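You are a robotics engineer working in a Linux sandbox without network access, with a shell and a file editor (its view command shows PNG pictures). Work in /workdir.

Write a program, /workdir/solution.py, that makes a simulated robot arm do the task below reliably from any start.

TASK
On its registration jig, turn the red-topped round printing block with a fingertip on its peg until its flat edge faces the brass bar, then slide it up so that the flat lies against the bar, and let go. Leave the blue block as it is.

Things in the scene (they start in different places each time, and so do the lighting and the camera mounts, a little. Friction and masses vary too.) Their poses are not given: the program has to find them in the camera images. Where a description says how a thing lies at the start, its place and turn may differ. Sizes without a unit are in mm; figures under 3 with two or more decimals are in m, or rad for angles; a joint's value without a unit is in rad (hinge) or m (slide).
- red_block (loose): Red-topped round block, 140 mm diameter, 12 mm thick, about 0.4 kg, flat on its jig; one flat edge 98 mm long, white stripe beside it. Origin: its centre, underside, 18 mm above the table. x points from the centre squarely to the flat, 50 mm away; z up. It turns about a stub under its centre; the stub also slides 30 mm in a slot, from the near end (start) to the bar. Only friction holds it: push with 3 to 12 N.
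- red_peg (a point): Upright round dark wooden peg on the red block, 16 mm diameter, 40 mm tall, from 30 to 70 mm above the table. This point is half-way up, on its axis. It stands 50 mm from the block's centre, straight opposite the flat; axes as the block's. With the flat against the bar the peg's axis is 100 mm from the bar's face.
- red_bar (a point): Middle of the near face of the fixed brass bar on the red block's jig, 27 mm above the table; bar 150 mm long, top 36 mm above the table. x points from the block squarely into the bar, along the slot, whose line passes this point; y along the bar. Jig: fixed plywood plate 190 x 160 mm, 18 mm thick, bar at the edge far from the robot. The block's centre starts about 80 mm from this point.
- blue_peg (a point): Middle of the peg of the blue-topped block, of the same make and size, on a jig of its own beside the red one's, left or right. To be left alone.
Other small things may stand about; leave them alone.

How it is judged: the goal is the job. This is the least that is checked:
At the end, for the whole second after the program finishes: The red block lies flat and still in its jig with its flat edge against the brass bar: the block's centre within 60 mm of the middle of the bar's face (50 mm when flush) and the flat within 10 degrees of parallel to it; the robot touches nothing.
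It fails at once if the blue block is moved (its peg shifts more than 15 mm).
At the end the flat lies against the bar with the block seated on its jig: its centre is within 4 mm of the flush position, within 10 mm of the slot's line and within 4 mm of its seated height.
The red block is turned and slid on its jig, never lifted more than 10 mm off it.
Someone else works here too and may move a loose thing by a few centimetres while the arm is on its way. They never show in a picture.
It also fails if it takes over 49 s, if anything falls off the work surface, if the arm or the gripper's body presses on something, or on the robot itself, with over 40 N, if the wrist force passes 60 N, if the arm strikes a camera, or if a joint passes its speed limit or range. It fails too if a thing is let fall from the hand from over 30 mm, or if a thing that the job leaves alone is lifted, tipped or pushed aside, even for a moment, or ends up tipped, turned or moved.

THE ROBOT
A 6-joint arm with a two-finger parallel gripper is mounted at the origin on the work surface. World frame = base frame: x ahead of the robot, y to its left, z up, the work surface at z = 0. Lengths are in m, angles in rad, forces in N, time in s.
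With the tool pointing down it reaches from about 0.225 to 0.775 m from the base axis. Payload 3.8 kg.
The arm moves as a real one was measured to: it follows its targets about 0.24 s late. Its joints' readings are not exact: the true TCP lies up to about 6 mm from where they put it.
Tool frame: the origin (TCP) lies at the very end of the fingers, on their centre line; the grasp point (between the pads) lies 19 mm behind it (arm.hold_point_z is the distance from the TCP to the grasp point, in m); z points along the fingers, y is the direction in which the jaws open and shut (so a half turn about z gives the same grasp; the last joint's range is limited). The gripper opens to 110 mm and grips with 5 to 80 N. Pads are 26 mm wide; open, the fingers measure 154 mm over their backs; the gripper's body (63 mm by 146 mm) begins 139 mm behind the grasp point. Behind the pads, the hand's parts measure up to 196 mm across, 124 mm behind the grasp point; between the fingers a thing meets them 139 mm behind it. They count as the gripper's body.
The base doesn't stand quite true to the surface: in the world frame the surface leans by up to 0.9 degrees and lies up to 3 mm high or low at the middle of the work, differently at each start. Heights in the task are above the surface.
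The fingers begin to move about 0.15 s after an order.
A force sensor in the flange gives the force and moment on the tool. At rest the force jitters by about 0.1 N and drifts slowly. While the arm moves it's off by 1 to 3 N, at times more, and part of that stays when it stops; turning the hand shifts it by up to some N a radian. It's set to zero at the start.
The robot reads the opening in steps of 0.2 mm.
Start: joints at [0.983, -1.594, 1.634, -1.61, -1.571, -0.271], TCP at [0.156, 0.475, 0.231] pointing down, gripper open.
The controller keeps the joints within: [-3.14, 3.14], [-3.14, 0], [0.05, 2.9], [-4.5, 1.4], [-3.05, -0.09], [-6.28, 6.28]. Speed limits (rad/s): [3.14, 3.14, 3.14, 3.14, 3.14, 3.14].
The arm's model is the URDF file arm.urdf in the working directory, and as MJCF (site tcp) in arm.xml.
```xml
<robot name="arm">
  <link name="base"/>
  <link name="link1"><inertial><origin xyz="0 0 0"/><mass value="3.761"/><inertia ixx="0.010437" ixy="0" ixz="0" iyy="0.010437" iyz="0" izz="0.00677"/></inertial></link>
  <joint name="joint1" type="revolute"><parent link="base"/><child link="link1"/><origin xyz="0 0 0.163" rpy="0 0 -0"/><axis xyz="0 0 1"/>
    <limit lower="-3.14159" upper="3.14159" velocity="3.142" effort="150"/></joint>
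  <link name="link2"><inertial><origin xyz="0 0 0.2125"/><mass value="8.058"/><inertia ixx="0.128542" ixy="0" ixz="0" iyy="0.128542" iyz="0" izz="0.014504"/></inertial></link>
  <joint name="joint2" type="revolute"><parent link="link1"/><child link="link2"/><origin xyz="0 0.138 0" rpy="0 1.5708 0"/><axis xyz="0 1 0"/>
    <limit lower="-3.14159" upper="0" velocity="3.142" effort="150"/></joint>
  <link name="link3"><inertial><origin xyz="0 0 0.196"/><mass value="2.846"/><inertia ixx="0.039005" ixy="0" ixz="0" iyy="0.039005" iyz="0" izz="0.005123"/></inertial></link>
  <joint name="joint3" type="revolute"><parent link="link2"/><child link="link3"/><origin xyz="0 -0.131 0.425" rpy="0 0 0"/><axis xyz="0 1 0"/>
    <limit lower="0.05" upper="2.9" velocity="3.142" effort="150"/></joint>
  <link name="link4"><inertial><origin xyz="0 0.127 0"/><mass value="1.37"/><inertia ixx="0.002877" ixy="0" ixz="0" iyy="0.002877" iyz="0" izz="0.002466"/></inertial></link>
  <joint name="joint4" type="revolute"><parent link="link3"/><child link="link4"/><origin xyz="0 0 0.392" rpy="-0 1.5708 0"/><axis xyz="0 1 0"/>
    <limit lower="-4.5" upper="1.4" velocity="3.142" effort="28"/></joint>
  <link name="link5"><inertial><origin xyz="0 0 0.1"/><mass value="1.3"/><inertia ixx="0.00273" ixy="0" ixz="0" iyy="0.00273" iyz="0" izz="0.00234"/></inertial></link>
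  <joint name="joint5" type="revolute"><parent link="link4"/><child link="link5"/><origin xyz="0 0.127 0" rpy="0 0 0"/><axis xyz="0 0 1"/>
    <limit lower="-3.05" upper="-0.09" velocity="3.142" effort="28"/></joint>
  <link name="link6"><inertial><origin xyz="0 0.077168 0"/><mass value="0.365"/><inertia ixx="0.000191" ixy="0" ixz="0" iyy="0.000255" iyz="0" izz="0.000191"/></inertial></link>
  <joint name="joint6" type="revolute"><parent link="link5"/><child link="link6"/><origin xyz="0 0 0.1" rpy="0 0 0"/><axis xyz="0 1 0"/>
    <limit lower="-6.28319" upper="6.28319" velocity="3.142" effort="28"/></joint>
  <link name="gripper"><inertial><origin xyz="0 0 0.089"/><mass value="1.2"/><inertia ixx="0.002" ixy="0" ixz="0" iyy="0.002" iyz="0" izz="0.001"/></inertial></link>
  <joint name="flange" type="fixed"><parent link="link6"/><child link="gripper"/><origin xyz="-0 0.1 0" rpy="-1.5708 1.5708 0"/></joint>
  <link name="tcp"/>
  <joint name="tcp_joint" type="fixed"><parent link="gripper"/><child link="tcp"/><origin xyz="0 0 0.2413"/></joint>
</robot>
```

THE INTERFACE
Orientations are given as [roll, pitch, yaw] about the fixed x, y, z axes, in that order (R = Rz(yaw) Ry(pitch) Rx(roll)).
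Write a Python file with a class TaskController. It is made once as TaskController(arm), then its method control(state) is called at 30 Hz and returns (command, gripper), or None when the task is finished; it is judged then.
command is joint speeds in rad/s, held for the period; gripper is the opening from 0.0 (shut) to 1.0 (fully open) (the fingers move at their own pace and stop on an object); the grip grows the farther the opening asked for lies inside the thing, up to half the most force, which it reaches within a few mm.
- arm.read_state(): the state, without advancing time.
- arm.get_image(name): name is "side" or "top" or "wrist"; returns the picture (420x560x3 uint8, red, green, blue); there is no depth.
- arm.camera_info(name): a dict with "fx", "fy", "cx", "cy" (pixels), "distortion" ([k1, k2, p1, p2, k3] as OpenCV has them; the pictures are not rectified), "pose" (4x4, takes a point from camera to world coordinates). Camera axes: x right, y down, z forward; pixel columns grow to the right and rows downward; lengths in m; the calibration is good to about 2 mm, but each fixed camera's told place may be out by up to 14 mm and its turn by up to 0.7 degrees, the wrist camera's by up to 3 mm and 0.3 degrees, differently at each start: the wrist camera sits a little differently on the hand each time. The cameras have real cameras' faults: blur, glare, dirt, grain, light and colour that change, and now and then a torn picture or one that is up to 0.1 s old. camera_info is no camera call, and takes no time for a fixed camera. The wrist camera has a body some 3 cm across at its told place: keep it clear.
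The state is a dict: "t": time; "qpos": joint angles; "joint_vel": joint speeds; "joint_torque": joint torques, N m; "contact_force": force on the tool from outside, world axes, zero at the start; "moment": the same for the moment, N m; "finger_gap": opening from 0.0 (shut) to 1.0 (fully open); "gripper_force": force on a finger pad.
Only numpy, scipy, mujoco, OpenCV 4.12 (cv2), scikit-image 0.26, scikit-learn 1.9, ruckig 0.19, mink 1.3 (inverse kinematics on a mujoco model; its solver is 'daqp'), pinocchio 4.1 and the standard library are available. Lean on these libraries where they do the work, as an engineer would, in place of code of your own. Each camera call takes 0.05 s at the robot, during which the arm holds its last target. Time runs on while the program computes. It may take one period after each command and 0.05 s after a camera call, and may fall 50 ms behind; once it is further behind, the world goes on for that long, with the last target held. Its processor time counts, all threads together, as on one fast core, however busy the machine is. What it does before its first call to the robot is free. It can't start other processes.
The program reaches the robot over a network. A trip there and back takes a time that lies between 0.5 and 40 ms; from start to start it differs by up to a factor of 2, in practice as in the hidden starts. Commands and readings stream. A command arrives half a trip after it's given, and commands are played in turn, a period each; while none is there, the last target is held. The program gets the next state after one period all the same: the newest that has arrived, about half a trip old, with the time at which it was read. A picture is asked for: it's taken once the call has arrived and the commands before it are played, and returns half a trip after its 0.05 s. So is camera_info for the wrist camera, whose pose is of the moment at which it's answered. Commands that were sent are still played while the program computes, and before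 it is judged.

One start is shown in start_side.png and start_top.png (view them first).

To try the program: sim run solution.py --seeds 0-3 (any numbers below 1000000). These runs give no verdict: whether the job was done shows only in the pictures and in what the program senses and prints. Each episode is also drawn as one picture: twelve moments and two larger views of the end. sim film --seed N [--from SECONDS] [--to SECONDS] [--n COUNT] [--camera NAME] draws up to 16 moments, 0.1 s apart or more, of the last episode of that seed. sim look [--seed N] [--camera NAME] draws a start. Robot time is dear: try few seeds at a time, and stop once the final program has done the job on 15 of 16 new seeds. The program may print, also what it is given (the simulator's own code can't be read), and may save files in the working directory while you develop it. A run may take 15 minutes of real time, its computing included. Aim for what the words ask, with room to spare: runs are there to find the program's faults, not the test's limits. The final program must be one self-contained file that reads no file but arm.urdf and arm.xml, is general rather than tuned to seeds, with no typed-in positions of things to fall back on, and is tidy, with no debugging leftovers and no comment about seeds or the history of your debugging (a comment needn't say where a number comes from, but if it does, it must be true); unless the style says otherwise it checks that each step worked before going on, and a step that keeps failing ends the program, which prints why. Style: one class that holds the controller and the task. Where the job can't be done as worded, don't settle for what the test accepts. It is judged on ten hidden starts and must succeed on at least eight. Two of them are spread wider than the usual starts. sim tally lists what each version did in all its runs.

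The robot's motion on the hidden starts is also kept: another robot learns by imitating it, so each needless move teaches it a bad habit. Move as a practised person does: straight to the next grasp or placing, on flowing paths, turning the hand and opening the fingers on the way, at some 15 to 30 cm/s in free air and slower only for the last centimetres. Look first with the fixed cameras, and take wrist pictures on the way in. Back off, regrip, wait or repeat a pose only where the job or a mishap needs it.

View /workdir/start_side.png

View /workdir/start_top.png

```bash
cd /workdir; ls -la; cat arm.xml; sim --help; sim run --help; sim look --help; sim film --help; nproc
```

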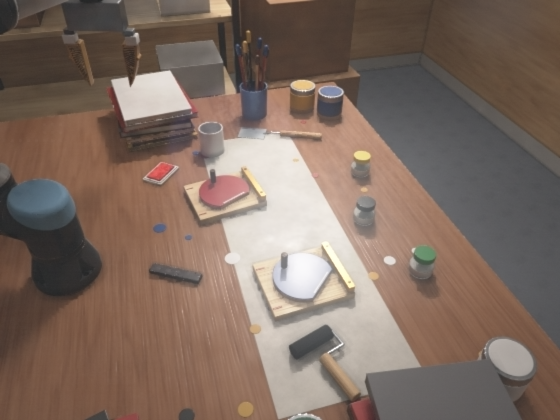

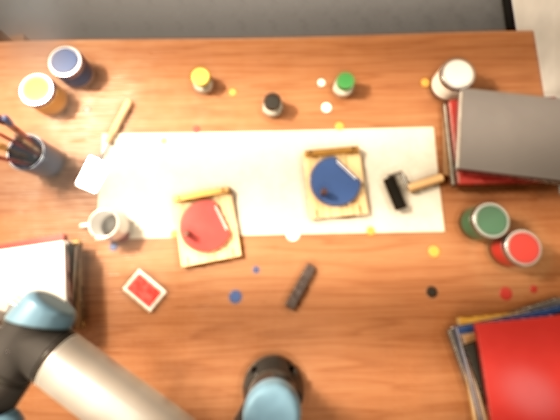

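```text
total 508
drwxr-xr-x  3 agent agent   4096 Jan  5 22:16 .
drwxr-xr-x 23 root  root    4096 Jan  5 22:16 ..
-rw-r--r--  1 agent agent   2853 Jan  1  1970 arm.urdf
-rw-r--r--  1 agent agent   1907 Jan  1  1970 arm.xml
drwxr-xr-x  2 agent agent   4096 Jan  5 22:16 pics
-rw-r--r--  1 agent agent 256816 Jan  1  1970 start_side.png
-rw-r--r--  1 agent agent 237824 Jan  1  1970 start_top.png
<mujoco model="arm">
  <compiler angle="radian" eulerseq="XYZ"/>
  <worldbody>
    <body name="link1" pos="0 0 0.163" euler="0 0 -0">
      <joint name="joint1" axis="0 0 1" range="-3.14159 3.14159" armature="2.93"/>
      <inertial pos="0 0 0" mass="3.761" fullinertia="0.010437 0.010437 0.00677 0 0 0"/>
      <body name="link2" pos="0 0.138 0" euler="0 1.5708 0">
        <joint name="joint2" axis="0 1 0" range="-3.14159 0" armature="2.94"/>
        <inertial pos="0 0 0.2125" mass="8.058" fullinertia="0.128542 0.128542 0.014504 0 0 0"/>
        <body name="link3" pos="0 -0.131 0.425" euler="0 0 0">
          <joint name="joint3" axis="0 1 0" range="0.05 2.9" armature="2.6"/>
          <inertial pos="0 0 0.196" mass="2.846" fullinertia="0.039005 0.039005 0.005123 0 0 0"/>
          <body name="link4" pos="0 0 0.392" euler="-0 1.5708 0">
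            <joint name="joint4" axis="0 1 0" range="-4.5 1.4" armature="0.307"/>
            <inertial pos="0 0.127 0" mass="1.37" fullinertia="0.002877 0.002877 0.002466 0 0 0"/>
            <body name="link5" pos="0 0.127 0" euler="0 0 0">
              <joint name="joint5" axis="0 0 1" range="-3.05 -0.09" armature="0.302"/>
              <inertial pos="0 0 0.1" mass="1.3" fullinertia="0.00273 0.00273 0.00234 0 0 0"/>
              <body name="link6" pos="0 0 0.1" euler="0 0 0">
                <joint name="joint6" axis="0 1 0" range="-6.28319 6.28319" armature="0.292"/>
                <inertial pos="0 0.077168 0" mass="0.365" fullinertia="0.000191 0.000255 0.000191 0 0 0"/>
                <body name="gripper" pos="-0 0.1 0" euler="-1.5708 1.5708 0">
                  <inertial pos="0 0 0.089" mass="1.2" diaginertia="0.002 0.002 0.001"/>
                  <site name="tcp" pos="0 0 0.2413"/>
                </body>
              </body>
            </body>
          </body>
        </body>
      </body>
    </body>
  </worldbody>
</mujoco>usage: sim [-h] {run,look,film,tally} ...

positional arguments:
  {run,look,film,tally}

options:
  -h, --help            show this help message and exit
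usage: sim run [-h] [--seeds SEEDS] [--film] program

positional arguments:
  program

options:
  -h, --help     show this help message and exit
  --seeds SEEDS
  --film
usage: sim look [-h] [--seed SEED] [--camera CAMERA]

options:
  -h, --help       show this help message and exit
  --seed SEED
  --camera CAMERA
usage: sim film [-h] [--seed SEED] [--from START] [--to STOP] [--n N]
                [--camera CAMERA]

options:
  -h, --help       show this help message and exit
  --seed SEED
  --from START
  --to STOP
  --n N
  --camera CAMERA
4
```

```bash
cd /workdir; for s in 1 2 3 4 5 6 7 8; do sim look --seed $s --camera top; done; sim look --seed 1 --camera wrist; sim look --seed 1;  ls pics; sim tally
```

```text
picture: /workdir/pics/look_1.png
picture: /workdir/pics/look_2.png
picture: /workdir/pics/look_3.png
picture: /workdir/pics/look_4.png
picture: /workdir/pics/look_5.png
picture: /workdir/pics/look_6.png
picture: /workdir/pics/look_7.png
picture: /workdir/pics/look_8.png
picture: /workdir/pics/look_9.png
picture: /workdir/pics/look_10.png
look_1.png
look_10.png
look_2.png
look_3.png
look_4.png
look_5.png
look_6.png
look_7.png
look_8.png
look_9.png
no runs yet
```

```bash
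cd /workdir; python3 -c "
import cv2,numpy as np
I=[cv2.imread(f'pics/look_{i}.png') for i in range(1,11)]
print([i.shape for i in I])
I=[cv2.resize(i,(560,420)) for i in I]
cv2.imwrite('m.png',np.vstack([np.hstack(I[i:i+3]) for i in (0,3,6)]))"
```

View /workdir/m.png

```text
[(420, 560, 3), (420, 560, 3), (420, 560, 3), (420, 560, 3), (420, 560, 3), (420, 560, 3), (420, 560, 3), (420, 560, 3), (420, 560, 3), (420, 560, 3)]
```

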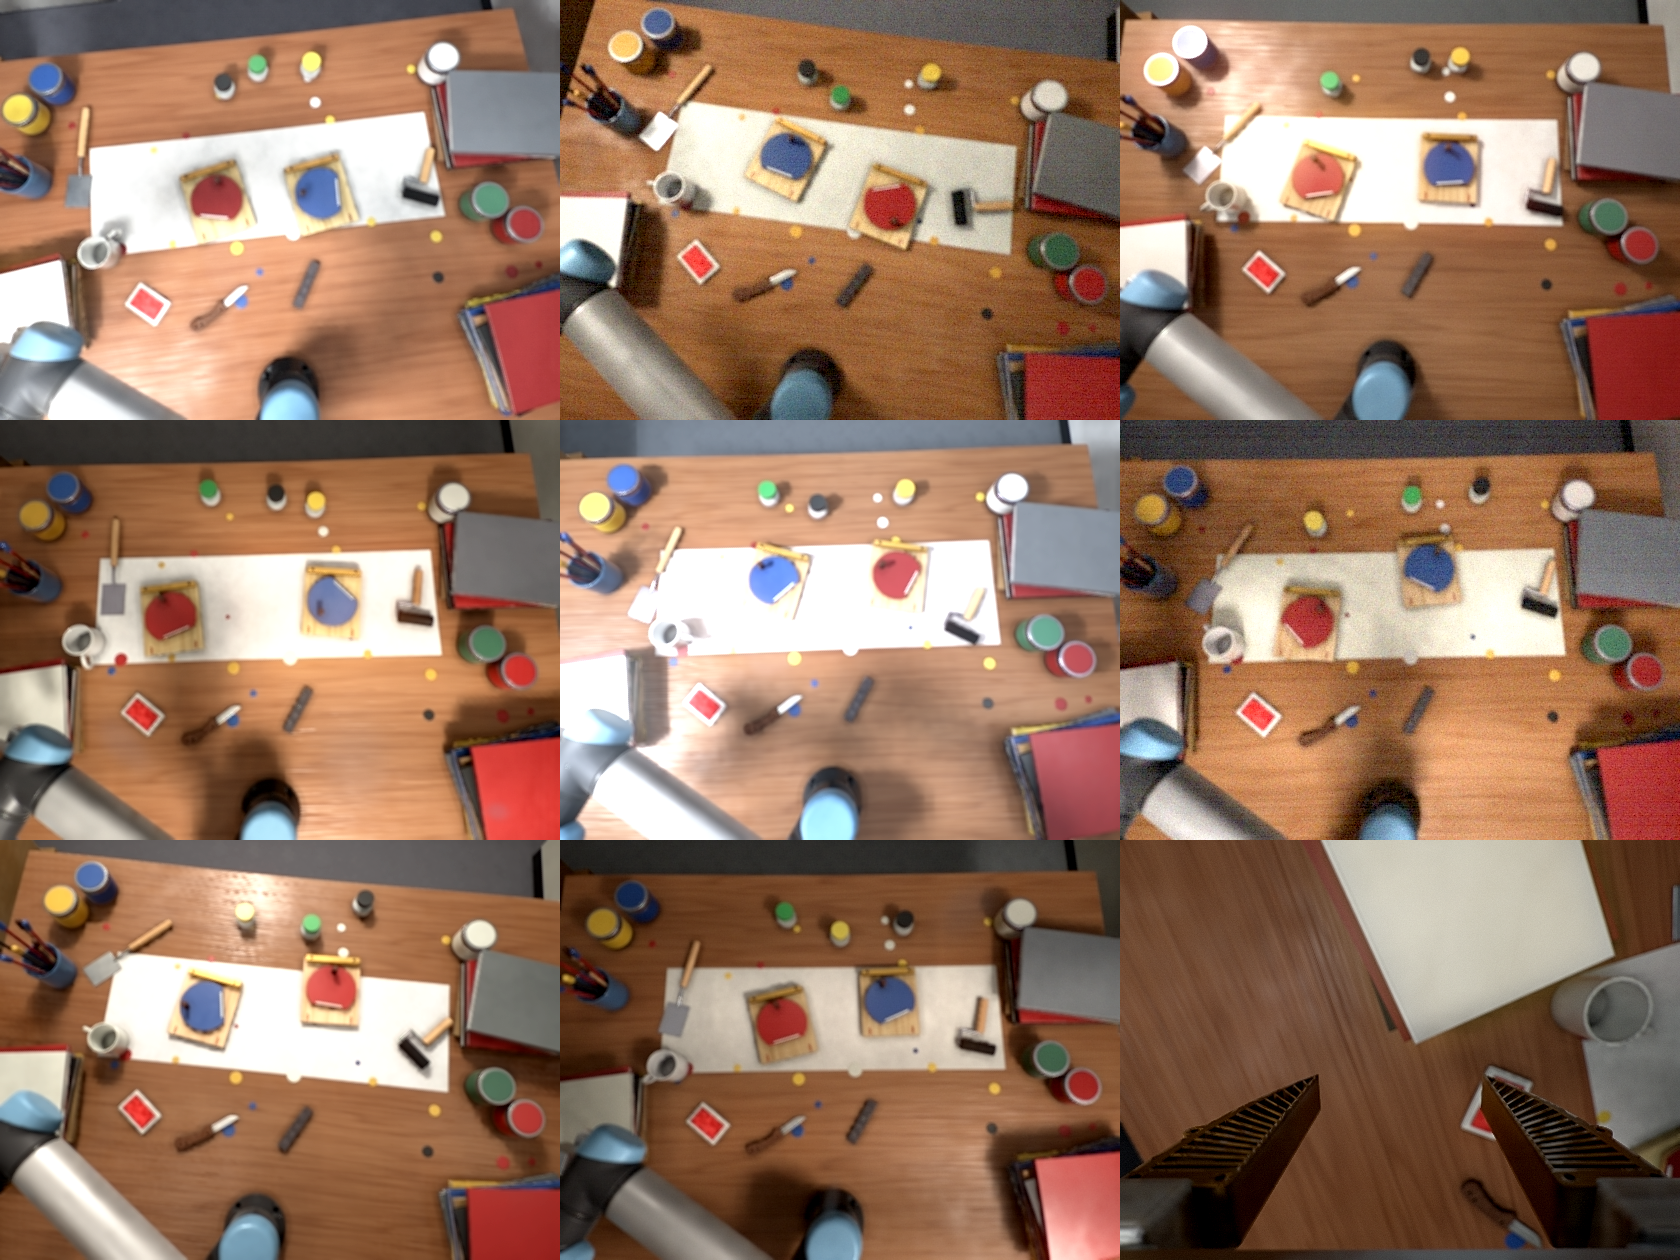

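```bash
cd /workdir; mkdir -p data; cat > probe.py <<'E'
import numpy as np, cv2, mujoco, pickle, time
from scipy.spatial.transform import Rotation as Ro
class TaskController:
    def __init__(s, arm):
        s.arm=arm; s.m=mujoco.MjModel.from_xml_path('arm.xml'); s.d=mujoco.MjData(s.m); s.log=[]; s.g=s.run()
    def fk(s,q):
        s.d.qpos[:]=q; mujoco.mj_kinematics(s.m,s.d); mujoco.mj_comPos(s.m,s.d)
        J=np.zeros((6,6)); mujoco.mj_jacSite(s.m,s.d,J[:3],J[3:],0)
        return s.d.site_xpos[0].copy(), s.d.site_xmat[0].reshape(3,3).copy(), J
    def shot(s,n):
        t0=s.arm.read_state()['t']
        im=s.arm.get_image(n); t1=s.arm.read_state()['t']; ci=s.arm.camera_info(n); st=s.arm.read_state()
        p,R,_=s.fk(st['qpos']); T=np.eye(4); T[:3,:3]=R; T[:3,3]=p
        s.log.append((n,im,ci,st,T))
        if n=='wrist': print(t0,t1,st['t'],np.round((np.linalg.inv(T)@np.array(ci['pose']))[:3],4).tolist())
        return im,ci
    def move(s,p1,R1,T,g):
        p0,R0,_=s.fk(s.q); rv=Ro.from_matrix(R1@R0.T).as_rotvec(); n=int(T*30)
        for i in range(1,n+16):
            u=min(1,i/n); u=u*u*(3-2*u); p,R,J=s.fk(s.q)
            e=np.r_[p0+u*(p1-p0)-p, Ro.from_matrix(Ro.from_rotvec(rv*u).as_matrix()@R0@R.T).as_rotvec()]
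            dq=np.linalg.solve(J,e); s.q=s.q+dq; s.tr.append(np.r_[s.st['t'],s.q,s.st['qpos'],s.st['contact_force']]); yield dq*30,g
    def run(s):
        s.tr=[]; s.q=np.array(s.st['qpos']); print(s.st, s.fk(s.q)[:2], s.arm.hold_point_z)
        print(s.shot('side')[1]); print(s.shot('wrist')[1]); im,ci=s.shot('top'); print(ci)
        f=cv2.GaussianBlur(im,(0,0),1.5).astype(float)
        m=((f[...,0]>1.35*f[...,1])&(f[...,1]-f[...,2]<0.2*(f[...,0]-f[...,1]))).astype(np.uint8); m[:, :130]=0; m[:,420:]=0; m[250:]=0; m[:110]=0
        n,l,st,c=cv2.connectedComponentsWithStats(m); u=c[1+np.argmax(st[1:,4])]
        P=np.array(ci['pose']); r=P[:3,:3]@[(u[0]-ci['cx'])/ci['fx'],(u[1]-ci['cy'])/ci['fy'],1]; c=P[:3,3]+r*(0.03-P[2,3])/r[2]; print(c)
        R=Ro.from_euler('xyz',[np.pi,0,np.pi]).as_matrix()
        R0=s.fk(s.q)[1]
        if R0[0,0]>0: R=Ro.from_euler('xyz',[np.pi,0,0]).as_matrix()
        yield from s.move(np.r_[c[:2],0.2],R,2,0); s.shot('wrist')
        yield from s.move(np.r_[c[:2],0.11],R,0.8,0); s.shot('wrist'); s.shot('side')
        yield from s.move(np.r_[c[:2],0.05],R,0.8,0); s.shot('wrist'); s.shot('side'); s.shot('top')
        pickle.dump((s.log,np.array(s.tr)),open('data/probe_%d.pkl'%int(abs(c[0]*1e4)),'wb'))
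    def control(s,st):
        s.st=st; return next(s.g,None)
E
sim run probe.py --seeds 1-2; ls data pics
```

```text
seed 1: ran (7.06 s)
  peaks (forces smoothed over 0.04 s; joint_speed as a share of its limit): {'wrist_N': 0.86, 'joint_speed': 0.24}
  printed:
    {'t': 0.0, 'qpos': array([ 0.982704, -1.594284,  1.6338  , -1.610316, -1.570788, -0.271284]), 'joint_vel': array([-0.00033956,  0.00024231, -0.00171201, -0.00044872,  0.00120941,
            0.00145256]), 'joint_torque': array([ -0.30582892, -22.71161873, -24.55240452,  -2.88260861,
             0.02548561,   0.05269578]), 'contact_force': array([0., 0., 0.]), 'moment': array([0.00563606, 0.00375715, 0.00212373]), 'gripper_force': 0.0, 'finger_gap': 0.9995294117647058} (array([0.15575092, 0.47512706, 0.23109477]), array([[-3.11538805e-01, -9.50233431e-01, -1.24561018e-05],
           [-9.50233431e-01,  3.11538805e-01,  2.70773374e-06],
           [ 1.30757994e-06,  1.26797685e-05, -1.00000000e+00]])) 0.0189
    {'fx': 468.57124999999996, 'fy': 468.57124999999996, 'cx': 279.5, 'cy': 209.5, 'distortion': array([0., 0., 0., 0., 0.]), 'pose': array([[ 0.96051287, -0.19525117,  0.19822209,  0.2825246 ],
           [-0.27748772, -0.62002807,  0.7338704 , -0.86592294],
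           [-0.02038579, -0.75989616, -0.64972475,  0.81915818],
           [ 0.        ,  0.        ,  0.        ,  1.        ]])}
    0.0583 0.125 0.1417 [[-0.0006, 0.9692, 0.2463, -0.0823], [-1.0, -0.0011, 0.0016, -0.0021], [0.0018, -0.2463, 0.9692, -0.2203]]
    {'fx': 343.595, 'fy': 343.1575, 'cx': 286.42125000000004, 'cy': 212.9825, 'distortion': array([-5.493e-02,  6.111e-02, -2.000e-05,  1.050e-03, -2.057e-02]), 'pose': array([[ 0.95044292, -0.30088951, -0.07825452,  0.18338547],
           [-0.31089382, -0.9212973 , -0.23357295,  0.55266684],
           [-0.00181603,  0.2463266 , -0.96918518,  0.45138789],
           [ 0.        ,  0.        ,  0.        ,  1.        ]])}
    {'fx': 430.84999999999997, 'fy': 430.84999999999997, 'cx': 278.71250000000003, 'cy': 175.375, 'distortion': array([ 0.16, -0.22,  0.  ,  0.  ,  0.  ]), 'pose': array([[-1.15396661e-01, -9.72400764e-01,  2.02781568e-01,
             2.87534955e-01],
           [-9.93310960e-01,  1.13811574e-01, -1.95003251e-02,
            -9.52508787e-04],
           [-4.11675849e-03, -2.03675426e-01, -9.79029812e-01,
             1.18117453e+00],
           [ 0.00000000e+00,  0.00000000e+00,  0.00000000e+00,
             1.00000000e+00]])}
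    [0.48529215 0.15006939 0.03      ]
    2.7083 2.7667 2.7833 [[-0.0006, 0.9692, 0.2463, -0.0823], [-1.0, -0.0011, 0.0016, -0.0021], [0.0018, -0.2463, 0.9692, -0.2203]]
    4.0833 4.15 4.1667 [[-0.0007, 0.9692, 0.2463, -0.0823], [-1.0, -0.0011, 0.0016, -0.0021], [0.0018, -0.2463, 0.9692, -0.2203]]
    5.5333 5.6 5.6167 [[-0.0007, 0.9692, 0.2463, -0.0823], [-1.0, -0.0011, 0.0016, -0.0021], [0.0018, -0.2463, 0.9692, -0.2203]]
seed 2: ran (7.07 s)
  peaks (forces smoothed over 0.04 s; joint_speed as a share of its limit): {'wrist_N': 1.29, 'joint_speed': 0.46}
  printed:
    {'t': 0.0, 'qpos': array([ 0.98274 , -1.594284,  1.633824, -1.610292, -1.570812, -0.271272]), 'joint_vel': array([-0.00022638, -0.00038149,  0.00089126,  0.00053387,  0.0007863 ,
           -0.00176345]), 'joint_torque': array([ 1.24823798e-01, -2.35223479e+01, -2.45233454e+01, -2.84557268e+00,
           -1.54203036e-02, -4.06306633e-02]), 'contact_force': array([0., 0., 0.]), 'moment': array([-8.65198491e-05,  8.18795756e-04,  6.17448518e-04]), 'gripper_force': 0.0, 'finger_gap': 0.9995294117647058} (array([0.15573133, 0.47511418, 0.23108056]), array([[-3.11515998e-01, -9.50240908e-01, -1.91154487e-05],
           [-9.50240906e-01,  3.11515999e-01, -5.05435339e-05],
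           [ 5.39833016e-05,  2.41916186e-06, -9.99999999e-01]])) 0.0189
    {'fx': 468.57124999999996, 'fy': 468.57124999999996, 'cx': 279.5, 'cy': 209.5, 'distortion': array([0., 0., 0., 0., 0.]), 'pose': array([[ 0.95850628, -0.16039119,  0.23567006,  0.25741787],
           [-0.28411781, -0.6050485 ,  0.74376971, -0.85928983],
           [ 0.02329771, -0.779866  , -0.62551278,  0.8151042 ],
           [ 0.        ,  0.        ,  0.        ,  1.        ]])}
    0.0583 0.125 0.1417 [[-0.0007, 0.9692, 0.2463, -0.0823], [-1.0, -0.0011, 0.0016, -0.0021], [0.0018, -0.2463, 0.9692, -0.2203]]
    {'fx': 343.595, 'fy': 343.1575, 'cx': 286.42125000000004, 'cy': 212.9825, 'distortion': array([-5.493e-02,  6.111e-02, -2.000e-05,  1.050e-03, -2.057e-02]), 'pose': array([[ 0.95044295, -0.30088942, -0.07825445,  0.1833794 ],
           [-0.31089371, -0.92129731, -0.23357302,  0.55266653],
           [-0.00181596,  0.24632665, -0.96918516,  0.45138784],
           [ 0.        ,  0.        ,  0.        ,  1.        ]])}
    {'fx': 430.84999999999997, 'fy': 430.84999999999997, 'cx': 278.71250000000003, 'cy': 175.375, 'distortion': array([ 0.16, -0.22,  0.  ,  0.  ,  0.  ]), 'pose': array([[ 0.13999712, -0.96637163,  0.21570045,  0.27457521],
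           [-0.99007695, -0.13394387,  0.04250506, -0.04676773],
           [-0.01218394, -0.21951063, -0.97553403,  1.18703436],
           [ 0.        ,  0.        ,  0.        ,  1.        ]])}
    [ 0.46542458 -0.14502677  0.03      ]
    2.7083 2.775 2.7917 [[-0.0007, 0.9692, 0.2463, -0.0823], [-1.0, -0.0011, 0.0016, -0.0021], [0.0018, -0.2463, 0.9692, -0.2203]]
    4.0917 4.1583 4.175 [[-0.0006, 0.9692, 0.2463, -0.0823], [-1.0, -0.0011, 0.0016, -0.0021], [0.0018, -0.2463, 0.9692, -0.2203]]
    5.55 5.6167 5.6333 [[-0.0007, 0.9692, 0.2463, -0.0823], [-1.0, -0.0011, 0.0016, -0.0021], [0.0018, -0.2463, 0.9692, -0.2203]]
seed 1 drawn, picture: /workdir/pics/film_2_1.png
seed 2 drawn, picture: /workdir/pics/film_2_2.png
2 run
data:
probe_4654.pkl
probe_4852.pkl

pics:
film_2_1.png
film_2_2.png
look_1.png
look_10.png
look_2.png
look_3.png
look_4.png
look_5.png
look_6.png
look_7.png
look_8.png
look_9.png
```

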